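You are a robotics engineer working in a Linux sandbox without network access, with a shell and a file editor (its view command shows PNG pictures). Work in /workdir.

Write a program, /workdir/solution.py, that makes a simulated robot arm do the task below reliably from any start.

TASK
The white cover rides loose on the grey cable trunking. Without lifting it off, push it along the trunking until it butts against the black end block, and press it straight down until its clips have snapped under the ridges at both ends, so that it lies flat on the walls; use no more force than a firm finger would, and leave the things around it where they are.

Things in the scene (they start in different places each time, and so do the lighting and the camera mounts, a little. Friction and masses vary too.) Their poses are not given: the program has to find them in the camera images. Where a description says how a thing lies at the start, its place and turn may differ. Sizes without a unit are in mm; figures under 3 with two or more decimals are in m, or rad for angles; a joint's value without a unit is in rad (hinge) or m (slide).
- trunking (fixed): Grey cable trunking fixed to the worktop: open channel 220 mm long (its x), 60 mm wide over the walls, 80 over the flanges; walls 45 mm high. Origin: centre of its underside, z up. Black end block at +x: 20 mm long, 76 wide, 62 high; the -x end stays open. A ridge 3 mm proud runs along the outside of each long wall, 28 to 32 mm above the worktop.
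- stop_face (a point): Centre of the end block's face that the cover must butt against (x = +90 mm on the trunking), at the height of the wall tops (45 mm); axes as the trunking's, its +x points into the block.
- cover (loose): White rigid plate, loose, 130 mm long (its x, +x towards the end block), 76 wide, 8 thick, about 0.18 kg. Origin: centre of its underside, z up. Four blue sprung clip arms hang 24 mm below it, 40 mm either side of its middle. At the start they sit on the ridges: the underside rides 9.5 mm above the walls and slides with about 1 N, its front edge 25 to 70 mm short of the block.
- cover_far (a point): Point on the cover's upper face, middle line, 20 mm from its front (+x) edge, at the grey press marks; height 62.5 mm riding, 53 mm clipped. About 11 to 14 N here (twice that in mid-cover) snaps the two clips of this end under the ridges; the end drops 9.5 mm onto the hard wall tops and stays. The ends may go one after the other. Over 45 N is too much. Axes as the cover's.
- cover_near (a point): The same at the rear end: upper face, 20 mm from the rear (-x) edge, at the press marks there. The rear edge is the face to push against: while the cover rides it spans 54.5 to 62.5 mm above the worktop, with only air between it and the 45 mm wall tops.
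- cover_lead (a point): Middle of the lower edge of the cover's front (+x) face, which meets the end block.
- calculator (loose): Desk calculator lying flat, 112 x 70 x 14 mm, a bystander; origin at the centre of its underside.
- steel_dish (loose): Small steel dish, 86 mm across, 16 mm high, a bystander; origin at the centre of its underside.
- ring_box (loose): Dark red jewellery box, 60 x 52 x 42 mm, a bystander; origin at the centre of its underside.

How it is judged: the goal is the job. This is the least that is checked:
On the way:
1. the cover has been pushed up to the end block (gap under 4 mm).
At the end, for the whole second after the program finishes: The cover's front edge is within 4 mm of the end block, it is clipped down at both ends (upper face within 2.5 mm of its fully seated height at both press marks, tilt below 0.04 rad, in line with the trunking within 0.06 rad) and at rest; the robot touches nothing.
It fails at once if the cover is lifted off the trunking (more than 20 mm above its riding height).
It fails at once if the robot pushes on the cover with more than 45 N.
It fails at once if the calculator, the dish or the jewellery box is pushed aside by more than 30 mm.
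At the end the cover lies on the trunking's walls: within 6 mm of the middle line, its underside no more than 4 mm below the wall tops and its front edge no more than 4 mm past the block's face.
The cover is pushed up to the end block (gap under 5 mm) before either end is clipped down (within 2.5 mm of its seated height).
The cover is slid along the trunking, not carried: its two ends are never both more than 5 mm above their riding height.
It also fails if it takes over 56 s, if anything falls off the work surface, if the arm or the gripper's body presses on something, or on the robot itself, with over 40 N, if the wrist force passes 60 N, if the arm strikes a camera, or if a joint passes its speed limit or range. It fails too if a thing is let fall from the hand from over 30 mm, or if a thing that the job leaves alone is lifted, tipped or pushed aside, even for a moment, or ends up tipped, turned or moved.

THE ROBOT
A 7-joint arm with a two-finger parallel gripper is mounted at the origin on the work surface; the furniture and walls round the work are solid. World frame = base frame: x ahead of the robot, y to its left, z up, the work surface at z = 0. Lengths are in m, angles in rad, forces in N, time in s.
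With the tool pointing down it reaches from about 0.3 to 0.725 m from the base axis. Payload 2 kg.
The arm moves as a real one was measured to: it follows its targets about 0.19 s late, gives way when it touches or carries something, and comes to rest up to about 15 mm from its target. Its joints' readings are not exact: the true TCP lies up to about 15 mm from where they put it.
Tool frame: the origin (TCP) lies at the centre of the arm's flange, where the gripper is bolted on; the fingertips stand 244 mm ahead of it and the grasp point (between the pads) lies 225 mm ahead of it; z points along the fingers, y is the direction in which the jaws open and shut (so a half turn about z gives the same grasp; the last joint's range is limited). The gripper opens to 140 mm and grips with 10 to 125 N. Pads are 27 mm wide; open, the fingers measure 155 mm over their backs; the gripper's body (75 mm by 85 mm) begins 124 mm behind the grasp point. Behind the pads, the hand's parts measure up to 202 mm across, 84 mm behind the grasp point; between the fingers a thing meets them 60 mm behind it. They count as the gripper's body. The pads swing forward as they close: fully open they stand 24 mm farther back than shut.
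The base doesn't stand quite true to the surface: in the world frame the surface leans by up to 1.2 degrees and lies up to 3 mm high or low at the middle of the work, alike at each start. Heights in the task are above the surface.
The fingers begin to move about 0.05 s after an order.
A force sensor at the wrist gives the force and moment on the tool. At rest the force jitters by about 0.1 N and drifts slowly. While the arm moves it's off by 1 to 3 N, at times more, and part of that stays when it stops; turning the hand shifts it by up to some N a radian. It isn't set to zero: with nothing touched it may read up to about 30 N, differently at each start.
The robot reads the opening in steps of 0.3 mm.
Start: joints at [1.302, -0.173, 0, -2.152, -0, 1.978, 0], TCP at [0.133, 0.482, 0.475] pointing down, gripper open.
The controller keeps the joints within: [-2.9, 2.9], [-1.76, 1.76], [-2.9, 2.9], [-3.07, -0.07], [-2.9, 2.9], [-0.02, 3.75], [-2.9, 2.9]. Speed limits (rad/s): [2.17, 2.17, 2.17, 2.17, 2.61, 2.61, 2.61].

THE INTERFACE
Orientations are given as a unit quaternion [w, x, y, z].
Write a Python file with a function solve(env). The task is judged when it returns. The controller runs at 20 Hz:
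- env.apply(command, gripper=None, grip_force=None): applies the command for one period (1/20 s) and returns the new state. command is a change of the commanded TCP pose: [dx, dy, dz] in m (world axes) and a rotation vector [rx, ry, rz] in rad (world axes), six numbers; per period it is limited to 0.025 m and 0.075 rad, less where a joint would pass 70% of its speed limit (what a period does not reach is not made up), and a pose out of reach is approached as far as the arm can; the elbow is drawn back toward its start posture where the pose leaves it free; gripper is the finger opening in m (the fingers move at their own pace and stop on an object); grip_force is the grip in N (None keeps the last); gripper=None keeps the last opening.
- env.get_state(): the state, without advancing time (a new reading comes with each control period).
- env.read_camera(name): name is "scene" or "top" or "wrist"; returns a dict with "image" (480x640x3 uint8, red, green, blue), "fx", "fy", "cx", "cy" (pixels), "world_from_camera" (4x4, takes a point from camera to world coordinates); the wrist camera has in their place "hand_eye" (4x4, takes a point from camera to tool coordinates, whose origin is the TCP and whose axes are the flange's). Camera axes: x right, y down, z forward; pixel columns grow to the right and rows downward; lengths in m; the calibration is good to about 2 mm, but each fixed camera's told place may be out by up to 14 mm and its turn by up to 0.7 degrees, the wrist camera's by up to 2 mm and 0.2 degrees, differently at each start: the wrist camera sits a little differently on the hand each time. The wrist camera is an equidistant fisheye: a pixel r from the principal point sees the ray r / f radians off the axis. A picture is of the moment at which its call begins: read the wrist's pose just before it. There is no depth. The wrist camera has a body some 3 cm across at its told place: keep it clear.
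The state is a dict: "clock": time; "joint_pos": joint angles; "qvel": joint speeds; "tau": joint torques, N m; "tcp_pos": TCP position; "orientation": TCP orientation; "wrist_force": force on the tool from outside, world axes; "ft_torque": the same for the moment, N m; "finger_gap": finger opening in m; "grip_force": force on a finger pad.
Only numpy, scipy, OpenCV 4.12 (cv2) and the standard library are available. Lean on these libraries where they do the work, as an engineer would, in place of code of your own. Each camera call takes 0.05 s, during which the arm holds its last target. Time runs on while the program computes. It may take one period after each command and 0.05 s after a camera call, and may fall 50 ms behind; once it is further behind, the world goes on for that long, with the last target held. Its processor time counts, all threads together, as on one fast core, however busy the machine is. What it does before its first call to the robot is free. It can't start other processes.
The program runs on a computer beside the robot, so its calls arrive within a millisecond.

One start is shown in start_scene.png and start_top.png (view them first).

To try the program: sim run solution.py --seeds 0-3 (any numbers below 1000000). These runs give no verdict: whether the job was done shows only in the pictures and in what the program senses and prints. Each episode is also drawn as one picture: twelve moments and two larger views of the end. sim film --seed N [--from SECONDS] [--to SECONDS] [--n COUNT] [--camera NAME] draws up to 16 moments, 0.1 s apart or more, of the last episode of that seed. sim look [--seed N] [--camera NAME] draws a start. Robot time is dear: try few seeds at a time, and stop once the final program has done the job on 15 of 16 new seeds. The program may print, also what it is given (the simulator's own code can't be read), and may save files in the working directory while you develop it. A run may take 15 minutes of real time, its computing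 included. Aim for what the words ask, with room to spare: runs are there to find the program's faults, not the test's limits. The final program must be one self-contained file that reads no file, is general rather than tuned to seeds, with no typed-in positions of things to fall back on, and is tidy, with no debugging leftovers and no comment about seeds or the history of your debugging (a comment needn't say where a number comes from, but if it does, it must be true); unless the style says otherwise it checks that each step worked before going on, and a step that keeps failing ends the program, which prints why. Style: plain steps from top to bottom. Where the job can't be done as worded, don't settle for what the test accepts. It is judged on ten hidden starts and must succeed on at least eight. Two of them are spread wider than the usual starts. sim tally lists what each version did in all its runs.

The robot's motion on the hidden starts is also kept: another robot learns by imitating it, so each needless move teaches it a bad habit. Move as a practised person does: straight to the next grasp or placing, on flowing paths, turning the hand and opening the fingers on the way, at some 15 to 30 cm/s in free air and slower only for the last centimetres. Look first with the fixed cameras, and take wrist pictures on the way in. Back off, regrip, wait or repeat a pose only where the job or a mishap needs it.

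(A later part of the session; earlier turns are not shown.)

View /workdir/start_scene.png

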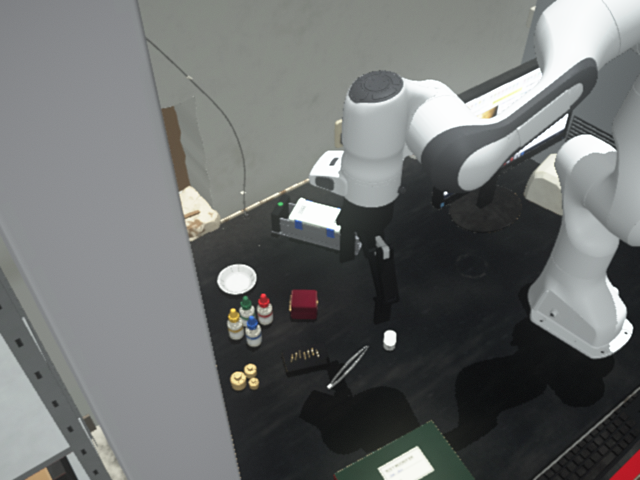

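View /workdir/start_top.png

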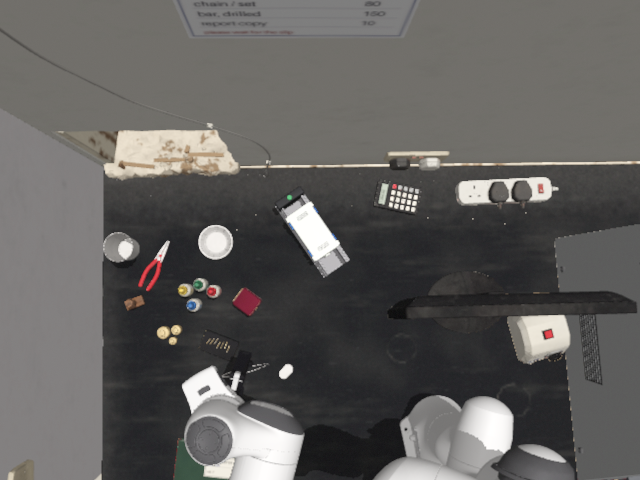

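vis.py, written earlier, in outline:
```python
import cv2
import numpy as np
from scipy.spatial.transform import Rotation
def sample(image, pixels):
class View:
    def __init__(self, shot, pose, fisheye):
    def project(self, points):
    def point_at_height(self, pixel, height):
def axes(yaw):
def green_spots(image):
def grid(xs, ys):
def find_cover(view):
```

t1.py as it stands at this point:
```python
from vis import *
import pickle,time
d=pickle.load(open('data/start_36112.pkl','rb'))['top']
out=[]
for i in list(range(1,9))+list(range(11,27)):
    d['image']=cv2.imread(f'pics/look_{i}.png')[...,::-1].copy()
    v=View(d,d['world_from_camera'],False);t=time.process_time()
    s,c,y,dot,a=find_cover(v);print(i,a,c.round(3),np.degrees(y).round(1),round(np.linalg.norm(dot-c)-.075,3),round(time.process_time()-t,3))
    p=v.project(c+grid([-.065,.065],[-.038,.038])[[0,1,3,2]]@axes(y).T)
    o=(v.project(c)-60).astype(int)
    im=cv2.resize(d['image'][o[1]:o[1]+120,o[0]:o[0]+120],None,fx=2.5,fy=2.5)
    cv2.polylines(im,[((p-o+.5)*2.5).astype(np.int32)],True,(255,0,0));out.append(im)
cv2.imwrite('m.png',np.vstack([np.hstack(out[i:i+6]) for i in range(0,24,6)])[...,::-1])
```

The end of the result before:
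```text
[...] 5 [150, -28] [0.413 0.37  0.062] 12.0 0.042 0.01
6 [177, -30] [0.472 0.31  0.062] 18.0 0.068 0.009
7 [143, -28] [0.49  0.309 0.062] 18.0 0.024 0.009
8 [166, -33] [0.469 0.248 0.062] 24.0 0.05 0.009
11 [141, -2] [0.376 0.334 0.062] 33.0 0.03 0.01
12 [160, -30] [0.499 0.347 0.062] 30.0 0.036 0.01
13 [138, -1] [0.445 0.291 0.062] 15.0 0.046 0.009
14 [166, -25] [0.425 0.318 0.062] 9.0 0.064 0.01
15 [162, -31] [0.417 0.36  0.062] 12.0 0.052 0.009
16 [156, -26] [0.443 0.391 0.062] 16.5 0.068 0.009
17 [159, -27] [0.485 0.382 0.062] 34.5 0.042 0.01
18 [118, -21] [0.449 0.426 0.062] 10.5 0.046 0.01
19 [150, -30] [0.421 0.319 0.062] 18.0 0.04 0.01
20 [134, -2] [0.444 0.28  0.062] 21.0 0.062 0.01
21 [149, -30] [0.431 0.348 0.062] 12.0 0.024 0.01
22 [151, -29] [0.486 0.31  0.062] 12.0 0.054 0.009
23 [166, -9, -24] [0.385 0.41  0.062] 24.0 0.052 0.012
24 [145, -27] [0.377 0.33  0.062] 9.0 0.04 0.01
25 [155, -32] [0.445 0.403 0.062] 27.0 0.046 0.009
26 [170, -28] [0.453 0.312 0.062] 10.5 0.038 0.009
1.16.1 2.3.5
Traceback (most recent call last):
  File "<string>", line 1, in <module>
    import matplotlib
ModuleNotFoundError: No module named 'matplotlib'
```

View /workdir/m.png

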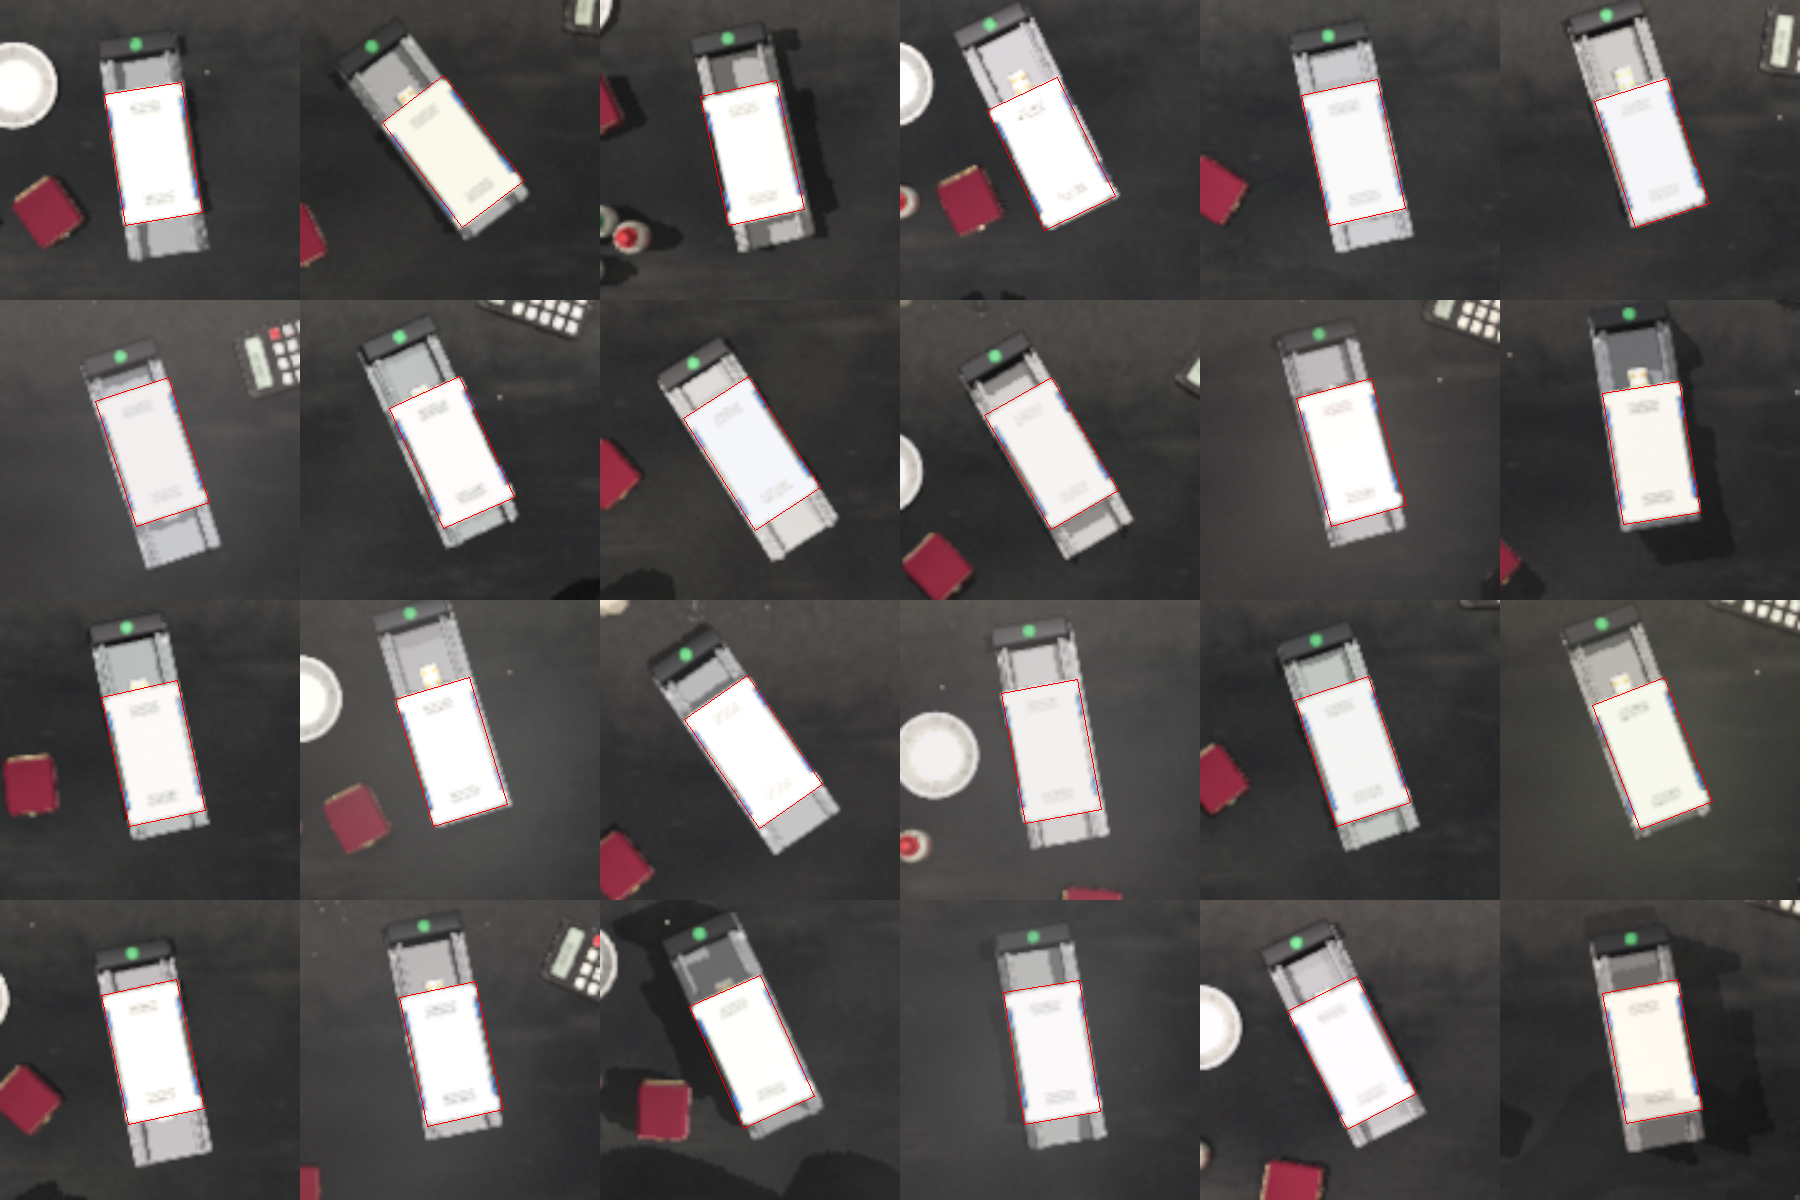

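```bash
cd /workdir; python3 -c "
import cv2,numpy as np,pickle
from vis import *
d=pickle.load(open(f'data/start_36112.pkl','rb'))
T=View(d['top'],d['top']['world_from_camera'],False);S=View(d['scene'],d['scene']['world_from_camera'],False)
a=(255*(d['top']['image']/255)**.5).astype(np.uint8);b=(255*(d['scene']['image']/255)**.6).astype(np.uint8)
for h in (.2,.25,.3,.35,.4,.45):
    P=np.array([T.point_at_height(np.array(p),h) for p in ((402,322),(630,322))]);print(P)
    q=S.project(P).astype(int);cv2.line(b,tuple(q[0]),tuple(q[1]),(255,0,0));cv2.putText(b,str(h),tuple(q[0]),0,.35,(0,160,0))
cv2.line(a,(402,322),(630,322),(255,0,0))
cv2.imwrite('m.png',cv2.resize(np.hstack([a,b]),None,fx=1.5,fy=1.5)[...,::-1])"
```

View /workdir/m.png

```text
[[ 0.29471313  0.14740039  0.2       ]
 [ 0.29255774 -0.36497988  0.2       ]]
[[ 0.29768012  0.15555432  0.25      ]
 [ 0.29560347 -0.33810991  0.25      ]]
[[ 0.30064712  0.16370825  0.3       ]
 [ 0.2986492  -0.31123994  0.3       ]]
[[ 0.30361411  0.17186218  0.35      ]
 [ 0.30169492 -0.28436997  0.35      ]]
[[ 0.30658111  0.18001612  0.4       ]
 [ 0.30474065 -0.2575      0.4       ]]
[[ 0.3095481   0.18817005  0.45      ]
 [ 0.30778638 -0.23063003  0.45      ]]
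```

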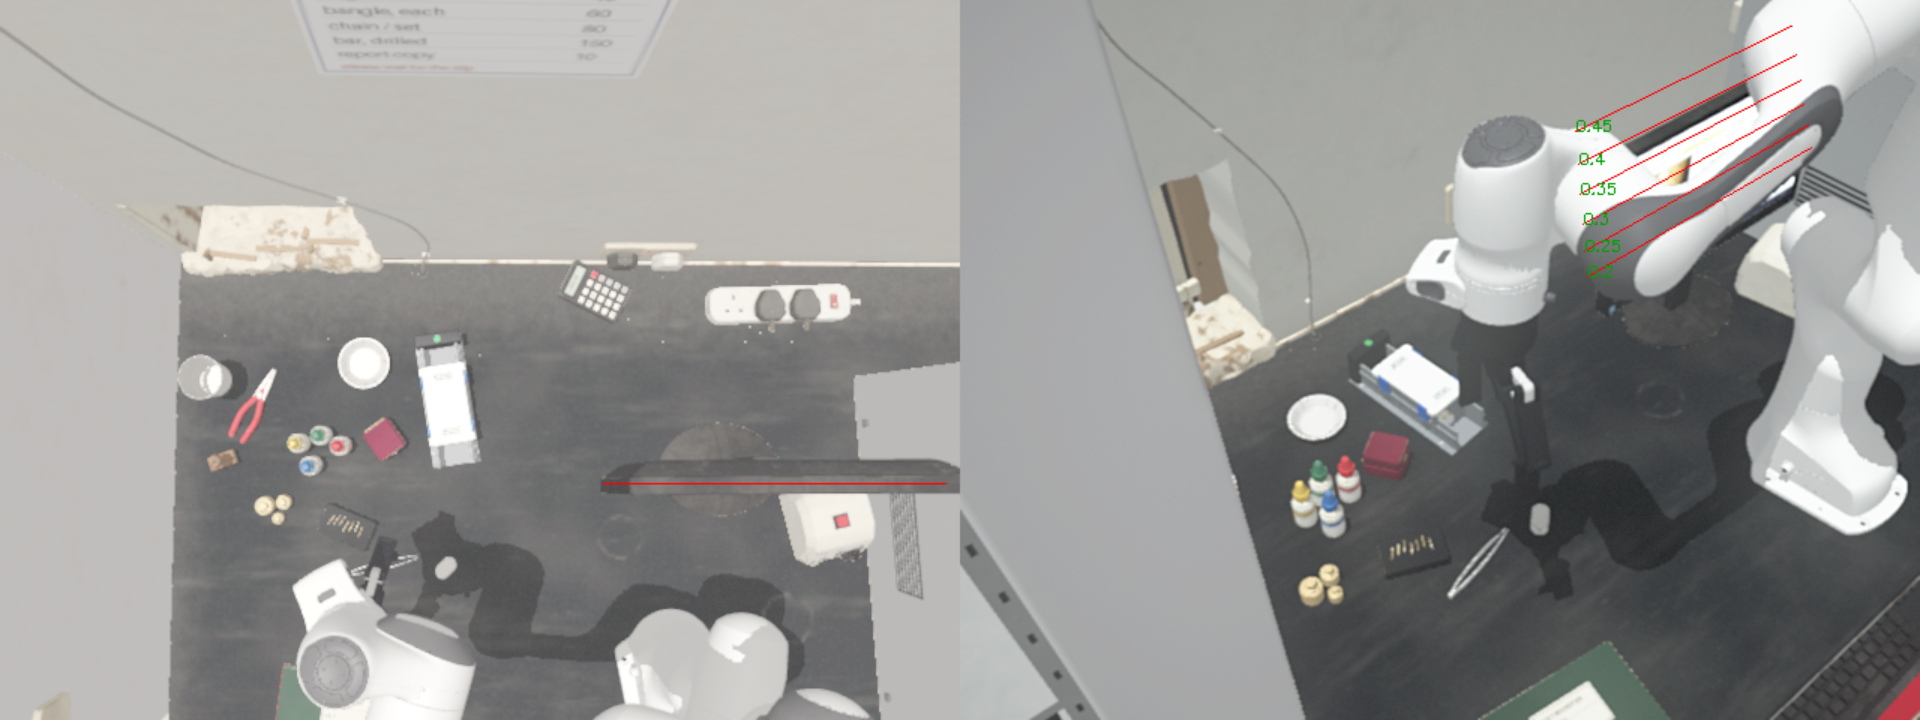

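```bash
cd /workdir; cat > t2.py <<'E'
from vis import *
import pickle,time
d=pickle.load(open('data/start_36112.pkl','rb'))['top']
ref=d['image'].copy();sift=cv2.SIFT_create();k0,d0=sift.detectAndCompute(ref,None)
acc=[]
for i in list(range(1,9))+list(range(11,27)):
    im=cv2.imread(f'pics/look_{i}.png')[...,::-1].copy()
    k1,d1=sift.detectAndCompute(im,None)
    m=[a for a,b in cv2.BFMatcher().knnMatch(d1,d0,2) if a.distance<.75*b.distance and 120<k0[a.trainIdx].pt[1]<370]
    H,_=cv2.findHomography(np.float32([k1[a.queryIdx].pt for a in m]),np.float32([k0[a.trainIdx].pt for a in m]),cv2.RANSAC,1.5)
    d['image']=cv2.warpPerspective(im,H,(640,480));acc.append(d['image'])
    v=View(d,d['world_from_camera'],False)
    s,c,y,dot,a=find_cover(v);u=axes(y)[:,0]
    print(i,'origin',(dot-.1*u)[:2].round(3),np.degrees(y).round(1),'pushstart',(c-.09*u)[:2].round(3),'far',(dot-.035*u)[:2].round(3))
cv2.imwrite('m.png',cv2.resize((255*(np.mean(acc,0)/255)**.6).astype(np.uint8),None,fx=2.5,fy=2.5,interpolation=cv2.INTER_CUBIC)[...,::-1])
print(v.point_at_height(np.array([330,173]),0))
E
python3 t2.py
```

View /workdir/m.png

```text
1 origin [0.426 0.381] 9.0 pushstart [0.328 0.365] far [0.49  0.391]
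2 origin [0.449 0.314] 34.5 pushstart [0.35  0.245] far [0.503 0.35 ]
3 origin [0.446 0.434] 10.5 pushstart [0.339 0.414] far [0.51  0.446]
4 origin [0.433 0.42 ] 24.0 pushstart [0.312 0.366] far [0.493 0.447]
5 origin [0.444 0.351] 10.5 pushstart [0.339 0.331] far [0.508 0.363]
6 origin [0.509 0.309] 16.5 pushstart [0.379 0.27 ] far [0.571 0.327]
7 origin [0.473 0.289] 19.5 pushstart [0.388 0.259] far [0.535 0.311]
8 origin [0.467 0.222] 22.5 pushstart [0.361 0.178] far [0.527 0.247]
11 origin [0.376 0.322] 30.0 pushstart [0.294 0.274] far [0.432 0.354]
12 origin [0.498 0.356] 30.0 pushstart [0.409 0.305] far [0.554 0.389]
13 origin [0.45  0.262] 12.0 pushstart [0.34  0.239] far [0.514 0.276]
14 origin [0.476 0.315] 9.0 pushstart [0.349 0.295] far [0.54  0.325]
15 origin [0.436 0.343] 13.5 pushstart [0.32  0.315] far [0.499 0.358]
16 origin [0.461 0.397] 15.0 pushstart [0.333 0.362] far [0.524 0.413]
17 origin [0.509 0.379] 33.0 pushstart [0.42  0.322] far [0.563 0.414]
18 origin [0.459 0.424] 9.0 pushstart [0.352 0.407] far [0.523 0.434]
19 origin [0.421 0.317] 18.0 pushstart [0.319 0.284] far [0.483 0.337]
20 origin [0.454 0.285] 18.0 pushstart [0.335 0.247] far [0.516 0.305]
21 origin [0.424 0.346] 10.5 pushstart [0.332 0.329] far [0.488 0.358]
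22 origin [0.509 0.296] 10.5 pushstart [0.39  0.274] far [0.573 0.308]
23 origin [0.426 0.464] 4.5 pushstart [0.29  0.453] far [0.491 0.469]
24 origin [0.402 0.305] 10.5 pushstart [0.296 0.286] far [0.465 0.317]
25 origin [0.476 0.405] 27.0 pushstart [0.373 0.353] far [0.533 0.434]
26 origin [0.452 0.28 ] 12.0 pushstart [0.35  0.258] far [0.516 0.294]
[0.6660743  0.29664467 0.        ]
```

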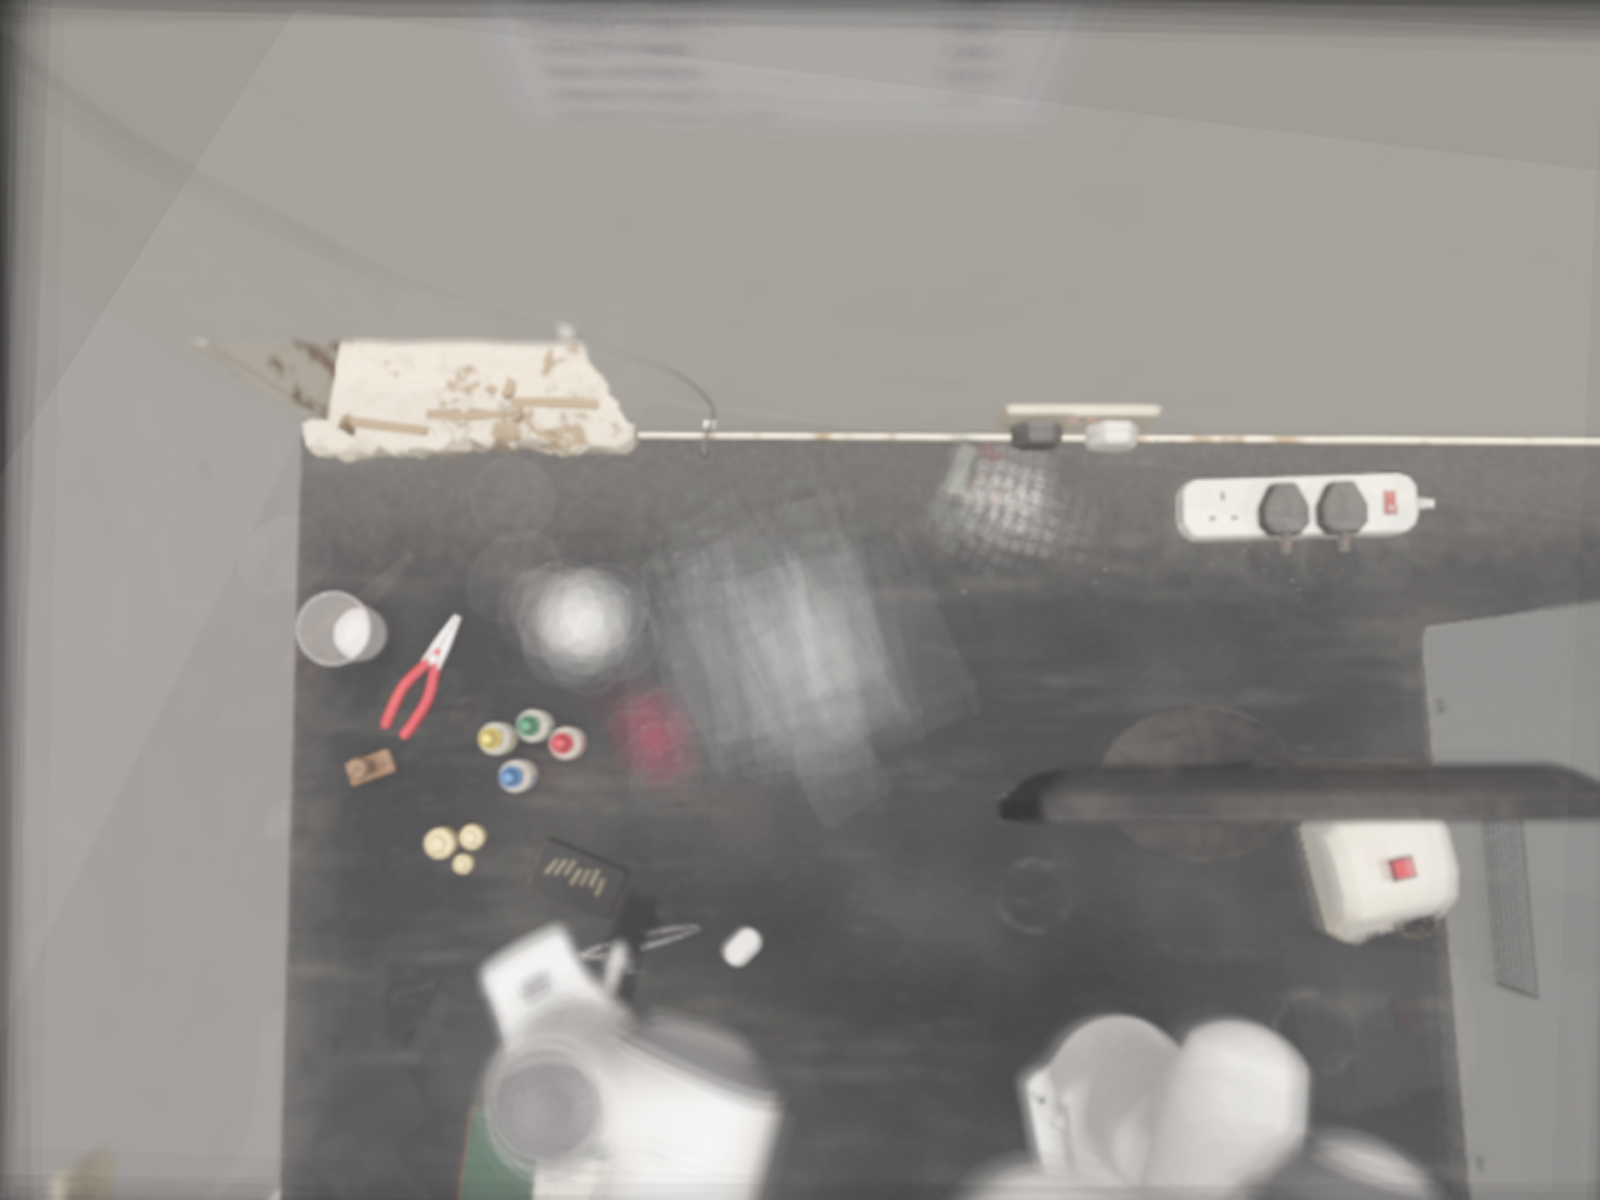

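```bash
cd /workdir; cat vis.py > ex1.py; cat >> ex1.py <<'E'
import pickle
TIP=np.array([0.0135,0,0.244])
def rot(s): return Rotation.from_quat(s['orientation'],scalar_first=True)
def solve(env):
    log=[];shots=[]
    top=env.read_camera('top')
    sc,c,yaw,dot,_=find_cover(View(top,top['world_from_camera'],False))
    u=axes(yaw)[:,0];Z=np.array([0,0,1.])
    start=c-.095*u
    lean=np.clip((0.33-start[1])/0.35,.17,.5)
    R1=Rotation.from_euler('ZX',[yaw,-lean])*Rotation.from_matrix([[0,1,0],[1,0,0],[0,0,-1]])
    s=env.get_state();R=rot(s);p=s['tcp_pos'].copy();tip=p+R.apply(TIP)
    def go(t1,R1,T):
        nonlocal p,R,tip,s
        t0,R0=tip,R;n=int(T*20);rv=(R1*R0.inv()).as_rotvec()
        for i in range(1,n+1):
            a=i/n;a=a*a*(3-2*a)
            tip=t0+a*(t1-t0);Rn=Rotation.from_rotvec(a*rv)*R0;pn=tip-Rn.apply(TIP)
            s=env.apply(np.r_[pn-p,(Rn*R.inv()).as_rotvec()],gripper=0.,grip_force=60);p,R=pn,Rn
            log.append((s,tip,p,R.as_quat()))
    def snap():
        s=env.get_state();shots.append((s,env.read_camera('wrist')))
    go(start+.06*Z,R1,1.8);snap();go(tip,R1,.8);snap()
    go(start+.03*Z,R1,.6);go(tip,R1,.6);snap()
    go(dot-.12*u+.03*Z,R1,1.5);go(tip,R1,.5);snap()
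    go(dot-.035*u+.03*Z,R1,.8);go(tip,R1,.5);snap()
    k=int(top['image'].sum())%100000;print(k,lean)
    pickle.dump(dict(log=log,shots=shots,top=top,top2=env.read_camera('top'),scene=env.read_camera('scene'),est=(c,yaw,dot)),open(f'data/ex1_{k}.pkl','wb'))
E
sim run ex1.py --seeds 0-1;sim run ex1.py --seeds 7; ls pics
```

```text
seed 0: ran (8.8 s)
  peaks (forces smoothed over 0.04 s; joint_speed as a share of its limit): {'wrist_N': 0.87, 'joint_speed': 0.24}
  printed:
    36112 0.17
seed 1: ran (8.8 s)
  peaks (forces smoothed over 0.04 s; joint_speed as a share of its limit): {'wrist_N': 0.92, 'joint_speed': 0.37}
  printed:
    98177 0.21544970953933612
seed 0 drawn, picture: /workdir/pics/film_5_0.png
seed 1 drawn, picture: /workdir/pics/film_5_1.png
2 run
seed 7: ran (8.8 s)
  peaks (forces smoothed over 0.04 s; joint_speed as a share of its limit): {'wrist_N': 1.03, 'joint_speed': 0.3}
  printed:
    51919 0.45021832691113567
seed 7 drawn, picture: /workdir/pics/film_6_7.png
1 run
film_5_0.png
film_5_1.png
film_6_7.png
look_1.png
look_10.png
look_11.png
look_12.png
look_13.png
look_14.png
look_15.png
look_16.png
look_17.png
look_18.png
look_19.png
look_2.png
look_20.png
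look_21.png
look_22.png
look_23.png
look_24.png
look_25.png
look_26.png
look_3.png
look_4.png
look_5.png
look_6.png
look_7.png
look_8.png
look_9.png
```

```bash
cd /workdir; cat > t3.py <<'E'
from ex1 import *
np.set_printoptions(precision=1,suppress=True,linewidth=200)
rows=[]
for k in (36112,98177,51919):
    d=pickle.load(open(f'data/ex1_{k}.pkl','rb'));A=axes(d['est'][1]);f0=d['log'][0][0]['wrist_force']
    rows.append(np.hstack([d['shots'][i][1]['image'] for i in (0,2,4)]))
    if k!=98177:
      for s,tip,p,q in d['log'][::3]:
        t=s['tcp_pos']+rot(s).apply(TIP)
        print(round(s['clock'],2),(tip-d['est'][0])@A*1e3,'tiperr',(t-tip)@A*1e3,'tcp',(s['tcp_pos']-p)@A*1e3,'rot',np.degrees((rot(s)*Rotation.from_quat(q).inv()).as_rotvec())@A,'F',(s['wrist_force']-f0)@A)
cv2.imwrite('m.png',np.vstack(rows)[...,::-1])
E
python3 t3.py
```

View /workdir/m.png

View /workdir/pics/film_6_7.png

```text
0.1 [-258.3  158.1  169.1] tiperr [-0.4  0.4  0.2] tcp [-0.4  0.3  0.2] rot [ 0.  -0.  -0.1] F [0. 0. 0.]
0.25 [-253.1  153.   165.6] tiperr [-5.4  5.3  3.7] tcp [-5.8  4.   3.7] rot [ 0.3 -0.1 -0.9] F [-0.3  0.1 -0.5]
0.4 [-242.5  142.8  158.6] tiperr [-13.   13.5  10.1] tcp [-13.9   9.8   9.9] rot [ 0.9 -0.1 -2.2] F [-1.2  0.7  0.7]
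0.55 [-227.8  128.6  148.8] tiperr [-19.6  19.3  15. ] tcp [-19.8  13.9  14.9] rot [ 1.3  0.1 -3.2] F [-0.8  1.  -1.2]
0.7 [-210.1  111.4  136.9] tiperr [-23.7  21.5  17.9] tcp [-22.8  15.8  17.8] rot [ 1.4  0.3 -4. ] F [-1.7  0.6  0. ]
0.85 [-190.4   92.4  123.8] tiperr [-26.3  21.8  19.7] tcp [-24.4  16.5  19.8] rot [ 1.2  0.4 -4.6] F [-0.4 -1.1  0.1]
1.0 [-170.    72.6  110.1] tiperr [-27.2  22.4  20.7] tcp [-24.9  16.8  20.8] rot [ 1.3  0.4 -4.9] F [-0.2  0.7 -1.3]
1.15 [-150.    53.2   96.8] tiperr [-27.   22.1  20.4] tcp [-24.3  16.3  20.7] rot [ 1.3  0.4 -4.9] F [ 0.2  0.3 -0.5]
1.3 [-131.5   35.3   84.4] tiperr [-25.5  20.6  19.2] tcp [-22.5  14.8  19.6] rot [ 1.3  0.4 -4.8] F [-2.5  0.3 -0.8]
1.45 [-115.7   20.    73.8] tiperr [-22.7  17.7  17.1] tcp [-19.4  12.5  17.5] rot [ 1.2  0.4 -4.4] F [-1.1 -1.1 -0.7]
1.6 [-103.6    8.3   65.7] tiperr [-18.6  13.7  14. ] tcp [-15.    9.4  14.4] rot [ 1.   0.5 -3.7] F [-0.5  1.4 -0.5]
1.75 [-96.5   1.4  61. ] tiperr [-13.2   8.3   9.7] tcp [-9.5  5.5 10. ] rot [ 0.6  0.6 -2.9] F [-0.5  1.  -1.4]
1.95 [-95.  -0.  60.] tiperr [-5.7  0.1  3.1] tcp [-1.6 -0.4  3.1] rot [ 0.1  0.8 -1.6] F [ 0.1  0.1 -1.4]
2.1 [-95.  -0.  60.] tiperr [-4.3 -1.6  1.6] tcp [-0.  -1.7  1.6] rot [-0.   0.9 -1.3] F [-1.3  0.4 -1.1]
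2.25 [-95.  -0.  60.] tiperr [-4.5 -1.3  1.6] tcp [-0.3 -1.3  1.6] rot [-0.   0.9 -1.1] F [-1.5  0.7 -1. ]
2.4 [-95.  -0.  60.] tiperr [-4.8 -0.9  1.7] tcp [-0.6 -0.9  1.6] rot [-0.   0.9 -1.1] F [-1.5  0.8 -1.2]
2.55 [-95.  -0.  60.] tiperr [-4.8 -1.   1.7] tcp [-0.7 -0.9  1.6] rot [-0.   0.8 -1.1] F [-1.5  0.5 -1.3]
2.7 [-95.  -0.  60.] tiperr [-4.7 -1.1  1.7] tcp [-0.6 -1.   1.7] rot [-0.   0.8 -1.1] F [-1.3  0.7 -1.2]
2.9 [-95.   -0.   55.3] tiperr [-4.5 -1.1  6.4] tcp [-0.5 -1.1  6.4] rot [-0.   0.8 -1.1] F [-1.2  0.3 -1. ]
3.05 [-95.  -0.  45.] tiperr [-3.6 -0.3 15.4] tcp [-0.1 -0.7 15.4] rot [ 0.1  0.7 -1.1] F [-1.2  0.1  0. ]
3.2 [-95.   -0.   34.7] tiperr [-2.8  0.4 18.3] tcp [ 0.3 -0.4 18.4] rot [ 0.2  0.6 -1. ] F [-1.7 -0.1 -0.3]
3.35 [-95.  -0.  30.] tiperr [-2.9  0.1 11.6] tcp [ 0.5 -0.5 11.6] rot [ 0.1  0.7 -0.9] F [-1.9 -0.6 -0.6]
3.5 [-95.  -0.  30.] tiperr [-3.4 -0.7  3.4] tcp [ 0.7 -0.4  3.3] rot [-0.1  0.9 -0.8] F [-1.2  0.9 -1.5]
3.65 [-95.  -0.  30.] tiperr [-3.4 -0.8  1.5] tcp [ 0.9 -0.2  1.4] rot [-0.1  0.9 -0.8] F [-1.7  0.5 -0.9]
3.8 [-95.  -0.  30.] tiperr [-3.4 -0.6  1.5] tcp [ 0.9 -0.2  1.4] rot [-0.1  0.9 -0.8] F [-1.5  0.5 -0.9]
3.95 [-95.  -0.  30.] tiperr [-3.4 -0.6  1.5] tcp [ 0.9 -0.2  1.4] rot [-0.1  0.9 -0.8] F [-1.5  0.6 -0.9]
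4.15 [-92.6   0.   30. ] tiperr [-5.7 -0.6  1.5] tcp [-1.4 -0.2  1.4] rot [-0.1  0.9 -0.8] F [-1.8  0.7 -0.9]
4.3 [-86.3  -0.   30. ] tiperr [-11.1  -1.    1.6] tcp [-7.  -0.8  1.5] rot [-0.1  0.9 -0.9] F [-1.4  0.4 -0.7]
4.45 [-76.9  -0.   30. ] tiperr [-17.4  -2.6   1.8] tcp [-13.8  -2.8   1.8] rot [ 0.   0.7 -1. ] F [-1.4  0.6 -1.5]
4.6 [-65.4  -0.   30. ] tiperr [-21.7  -3.7   2.7] tcp [-18.5  -4.5   2.7] rot [ 0.2  0.6 -1. ] F [-1.2  0.6 -0.7]
4.75 [-53.   0.  30.] tiperr [-23.2  -3.7   3.3] tcp [-20.8  -5.1   3.4] rot [ 0.3  0.5 -1. ] F [-2.1 -0.7 -0. ]
4.9 [-40.6   0.   30. ] tiperr [-22.8  -3.1   3.2] tcp [-21.2  -5.    3.4] rot [ 0.5  0.3 -0.9] F [-1.1 -0.2 -0.3]
5.05 [-29.1  -0.   30. ] tiperr [-20.9  -2.3   2.7] tcp [-20.2  -4.7   2.9] rot [ 0.6  0.1 -0.9] F [-1.4 -0.1 -0.8]
5.2 [-19.7  -0.   30. ] tiperr [-17.4  -1.5   2. ] tcp [-17.7  -4.3   2.3] rot [ 0.7 -0.2 -0.8] F [-1.6 -0.8 -1.2]
5.35 [-13.4  -0.   30. ] tiperr [-12.5  -0.8   1.3] tcp [-13.7  -3.9   1.6] rot [ 0.7 -0.4 -0.7] F [-1.   0.6  0.1]
5.5 [-11.  -0.  30.] tiperr [-6.3 -0.1  0.6] tcp [-8.2 -3.5  0.9] rot [ 0.8 -0.5 -0.7] F [-1.8 -0.1 -0.7]
5.65 [-11.  -0.  30.] tiperr [-1.7  0.4 -0.2] tcp [-3.9 -3.1  0.2] rot [ 0.8 -0.6 -0.7] F [-1.6  0.5 -0.4]
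5.8 [-11.  -0.  30.] tiperr [-0.5  0.7 -0.6] tcp [-2.7 -2.7 -0.3] rot [ 0.8 -0.6 -0.7] F [-1.3  0.4 -0.8]
5.95 [-11.  -0.  30.] tiperr [-0.3  0.8 -0.6] tcp [-2.6 -2.6 -0.2] rot [ 0.8 -0.6 -0.7] F [-1.2  0.2 -0.8]
6.15 [-7.3  0.  30. ] tiperr [-3.9  0.8 -0.5] tcp [-6.2 -2.7 -0.2] rot [ 0.8 -0.6 -0.7] F [-1.2  0.3 -0.9]
6.3 [ 8.7  0.  30. ] tiperr [-17.7   1.   -0. ] tcp [-20.3  -2.8   0.4] rot [ 0.9 -0.7 -0.7] F [-2.8 -0.1 -0.8]
6.45 [31.5  0.  30. ] tiperr [-29.2   0.7   1.7] tcp [-32.9  -3.6   2.1] rot [ 1.  -0.9 -0.6] F [-2.2  0.8 -0.9]
6.6 [54.3 -0.  30. ] tiperr [-31.9  -1.    3.5] tcp [-36.4  -5.    3.9] rot [ 1.  -1.1 -0.5] F [-2.4 -0.3 -0.8]
6.75 [70.3  0.  30. ] tiperr [-24.4  -2.9   4. ] tcp [-29.6  -6.1   4.3] rot [ 0.8 -1.3 -0.5] F [-1.2 -0.1 -0.2]
6.9 [74.  0. 30.] tiperr [-8.4 -4.1  2.7] tcp [-14.   -6.3   2.8] rot [ 0.5 -1.4 -0.4] F [-1.2  0.2  1.4]
7.05 [74.  0. 30.] tiperr [ 1.3 -3.7  0.1] tcp [-4.2 -5.1  0.2] rot [ 0.3 -1.3 -0.4] F [-0.9 -0.3 -0.5]
7.2 [74.  0. 30.] tiperr [ 3.2 -2.8 -1.2] tcp [-2.  -3.7 -1.2] rot [ 0.2 -1.3 -0.4] F [-1.3  0.8 -0.8]
7.35 [74.  0. 30.] tiperr [ 3.5 -2.6 -0.9] tcp [-1.7 -3.5 -0.8] rot [ 0.2 -1.3 -0.4] F [-1.   0.5 -0.4]
0.1 [-167.6  385.1  169.1] tiperr [-0.2  0.9  0.3] tcp [-0.3  0.7  0.2] rot [ 0.1 -0.  -0.1] F [0. 0. 0.]
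0.25 [-165.2  372.8  165.6] tiperr [-2.2 13.   3.7] tcp [-3.7  9.6  3.6] rot [ 0.9 -0.3 -1.4] F [-0.5  0.3 -0.2]
0.4 [-160.5  347.9  158.6] tiperr [-4.4 33.7  9. ] tcp [-7.6 24.1  8.7] rot [ 2.3 -0.7 -3.2] F [-0.6  0.9  0.4]
0.55 [-154.   313.2  148.8] tiperr [-4.1 50.  10.8] tcp [-8.  36.3 10.9] rot [ 3.3 -1.  -4.7] F [-1.1  0.7  0.1]
0.7 [-146.1  271.3  136.9] tiperr [-2.8 59.3 11.5] tcp [-6.3 43.5 12.3] rot [ 3.7 -1.1 -5.9] F [-2.2  1.3 -0.5]
0.85 [-137.4  225.   123.8] tiperr [-1.7 64.2 12.8] tcp [-4.5 46.8 14.5] rot [ 4.  -1.3 -6.7] F [-0.6  0.8  0.2]
1.0 [-128.3  176.9  110.1] tiperr [-1.1 65.9 13.6] tcp [-2.8 47.5 16.5] rot [ 4.2 -1.5 -7.1] F [-1.2  0.1  0.1]
1.15 [-119.4  129.7   96.8] tiperr [-1.6 63.4 13.6] tcp [-1.2 45.8 17.3] rot [ 4.1 -1.4 -7.2] F [ 2.3  1.  -1.8]
1.3 [-111.2   86.1   84.4] tiperr [-4.3 56.1 13.4] tcp [-0.2 41.6 17.2] rot [ 3.3 -0.9 -7.1] F [-0.7  0.2 -0.3]
1.45 [-104.2   48.7   73.8] tiperr [-5.9 46.7 12.7] tcp [ 1.1 35.6 16.2] rot [ 2.5 -0.4 -6.6] F [ 1.9 -0.9 -0. ]
1.6 [-98.8  20.3  65.7] tiperr [-5. 36. 10.] tcp [ 2.5 27.8 12.9] rot [ 1.9 -0.2 -5.6] F [-1.9 -1.2 -0.6]
1.75 [-95.6   3.4  61. ] tiperr [-4.1 22.5  6.3] tcp [ 3.  17.4  8.2] rot [ 1.2  0.1 -4.2] F [-0.2 -1.4  0.9]
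1.95 [-95.  -0.  60.] tiperr [-2.5  3.3  0.8] tcp [3.6 2.6 1. ] rot [ 0.2  0.6 -2.2] F [ 0.9  0.8 -2. ]
2.1 [-95.  -0.  60.] tiperr [-2.2 -0.4 -0.4] tcp [ 3.7 -0.5 -0.4] rot [ 0.   0.8 -1.7] F [-0.5  1.  -0.3]
2.25 [-95.  -0.  60.] tiperr [-1.7  0.2  0.2] tcp [ 3.4  0.6 -0. ] rot [-0.1  0.7 -1.4] F [-1.   1.4 -0.4]
2.4 [-95.  -0.  60.] tiperr [-1.2  0.4  0.8] tcp [3.3 1.4 0.4] rot [-0.3  0.6 -1.2] F [-0.3  1.5 -0.5]
2.55 [-95.  -0.  60.] tiperr [-0.7 -0.3  1.2] tcp [3.3 1.2 0.5] rot [-0.4  0.5 -1.1] F [-0.5  1.5 -0.2]
2.7 [-95.  -0.  60.] tiperr [-0.3 -1.   1.4] tcp [3.4 0.9 0.6] rot [-0.5  0.5 -1.1] F [-0.1  1.4  0.1]
2.9 [-95.   -0.   55.3] tiperr [ 0.2 -1.7  6.3] tcp [3.3 0.6 5.2] rot [-0.6  0.4 -1. ] F [-0.4  1.5 -0.2]
3.05 [-95.  -0.  45.] tiperr [ 0.4 -1.3 14.4] tcp [ 2.6  0.5 13.7] rot [-0.5  0.2 -0.9] F [-0.1  1.2 -0.1]
3.2 [-95.   -0.   34.7] tiperr [-0.5 -0.6 17.5] tcp [ 1.2 -0.1 17.3] rot [-0.1  0.2 -0.6] F [-0.5  0.1 -0. ]
3.35 [-95.  -0.  30.] tiperr [-2.1 -0.2 11.6] tcp [ 0.4 -0.7 11.8] rot [ 0.1  0.5 -0.3] F [-0.5  0.8 -0.4]
3.5 [-95.  -0.  30.] tiperr [-3.3 -0.4  4. ] tcp [ 0.6 -1.   4.2] rot [ 0.2  0.9 -0.2] F [-0.7  1.1 -0.7]
3.65 [-95.  -0.  30.] tiperr [-3.3 -0.8  1.9] tcp [ 1. -1.  2.] rot [ 0.1  1.  -0.2] F [-0.6  1.3 -0.4]
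3.8 [-95.  -0.  30.] tiperr [-3.  -0.9  2.1] tcp [ 1.  -0.9  2.1] rot [-0.   1.  -0.2] F [-0.7  1.  -0.6]
3.95 [-95.  -0.  30.] tiperr [-2.8 -1.1  2.3] tcp [ 1.1 -0.8  2.2] rot [-0.1  0.9 -0.2] F [-0.9  1.  -0.4]
4.15 [-92.3  -0.   30. ] tiperr [-5.1 -1.5  2.6] tcp [-1.6 -0.9  2.3] rot [-0.1  0.8 -0.2] F [-1.   1.2 -0.5]
4.3 [-84.8  -0.   30. ] tiperr [-11.6  -1.5   2.6] tcp [-8.6 -1.2  2.4] rot [-0.1  0.7 -0.2] F [-1.1  1.2 -0.2]
4.45 [-73.8  -0.   30. ] tiperr [-19.5  -1.7   2.2] tcp [-17.1  -1.9   2.3] rot [ 0.   0.5 -0.3] F [-0.1  1.3 -1. ]
4.6 [-60.5  -0.   30. ] tiperr [-24.5  -1.7   2.9] tcp [-22.9  -2.2   3.1] rot [ 0.1  0.1 -0.6] F [-1.2  1.6 -0.4]
4.75 [-46.   0.  30.] tiperr [-26.7  -1.7   3.8] tcp [-25.7  -2.2   4. ] rot [ 0.1 -0.1 -0.8] F [-0.6  1.4 -0.5]
4.9 [-31.5  -0.   30. ] tiperr [-26.9  -2.    4.2] tcp [-26.2  -2.4   4.4] rot [ 0.1 -0.2 -0.9] F [-1.5  0.7 -0.2]
5.05 [-18.2  -0.   30. ] tiperr [-25.3  -2.3   4.2] tcp [-24.8  -2.5   4.2] rot [ 0.  -0.2 -0.8] F [-0.4  1.5 -0.5]
5.2 [-7.2  0.  30. ] tiperr [-21.8  -2.4   3.7] tcp [-21.8  -2.4   3.7] rot [-0.  -0.3 -0.8] F [-0.6  0.7 -0.3]
5.35 [ 0.3  0.  30. ] tiperr [-16.6  -2.4   3. ] tcp [-17.   -2.2   2.9] rot [-0.  -0.4 -0.7] F [-0.6 -0.1 -1. ]
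5.5 [ 3.  0. 30.] tiperr [-9.7 -2.4  2.1] tcp [-10.4  -2.    1.9] rot [-0.1 -0.4 -0.6] F [-0.2  1.5 -0.1]
5.65 [ 3.  0. 30.] tiperr [-4.5 -2.3  1.1] tcp [-5.2 -1.8  0.9] rot [-0.1 -0.4 -0.6] F [-0.5  0.8 -0.5]
5.8 [ 3.  0. 30.] tiperr [-3.1 -2.2  0.4] tcp [-3.7 -1.6  0.1] rot [-0.2 -0.4 -0.6] F [-0.4  1.  -0.2]
5.95 [ 3.  0. 30.] tiperr [-3.  -2.   0.3] tcp [-3.6 -1.4  0.1] rot [-0.2 -0.4 -0.6] F [-0.6  1.2 -0.2]
6.15 [ 6.7  0.  30. ] tiperr [-6.6 -1.9  0.4] tcp [-7.3 -1.3  0.1] rot [-0.1 -0.4 -0.5] F [-0.1  1.1 -0.1]
6.3 [22.7  0.  30. ] tiperr [-20.5  -1.9   1.1] tcp [-21.6  -1.4   0.9] rot [-0.1 -0.5 -0.5] F [-2.2  1.2  0.3]
6.45 [45.5 -0.  30. ] tiperr [-31.6  -1.7   3.2] tcp [-34.5  -1.5   3.1] rot [-0.  -0.8 -0.3] F [-0.6  1.3  0.2]
6.6 [68.3  0.  30. ] tiperr [-32.7  -1.6   5.2] tcp [-38.3  -1.7   5.2] rot [ 0.  -1.4  0.1] F [-0.8 -0.1  0.7]
6.75 [84.3 -0.  30. ] tiperr [-24.1  -1.8   5.1] tcp [-31.7  -1.9   5.1] rot [ 0.  -1.8  0.3] F [-1.8  0.2 -0.1]
6.9 [88.  0. 30.] tiperr [-8.7 -2.2  3.2] tcp [-16.   -2.    3.1] rot [-0.  -1.7  0.3] F [ 0.3  1.1 -0.2]
7.05 [88.  0. 30.] tiperr [ 0.9 -2.1  0.4] tcp [-5.8 -1.5  0. ] rot [-0.1 -1.6  0.3] F [-0.5  1.8  0. ]
7.2 [88.  0. 30.] tiperr [ 2.9 -1.8 -1.2] tcp [-3.1 -1.1 -1.6] rot [-0.2 -1.4  0.3] F [-0.4  1.2 -0.1]
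7.35 [88.  0. 30.] tiperr [ 3.1 -1.9 -1.1] tcp [-2.8 -1.2 -1.5] rot [-0.2 -1.4  0.2] F [-0.2  1.3 -0.1]
```

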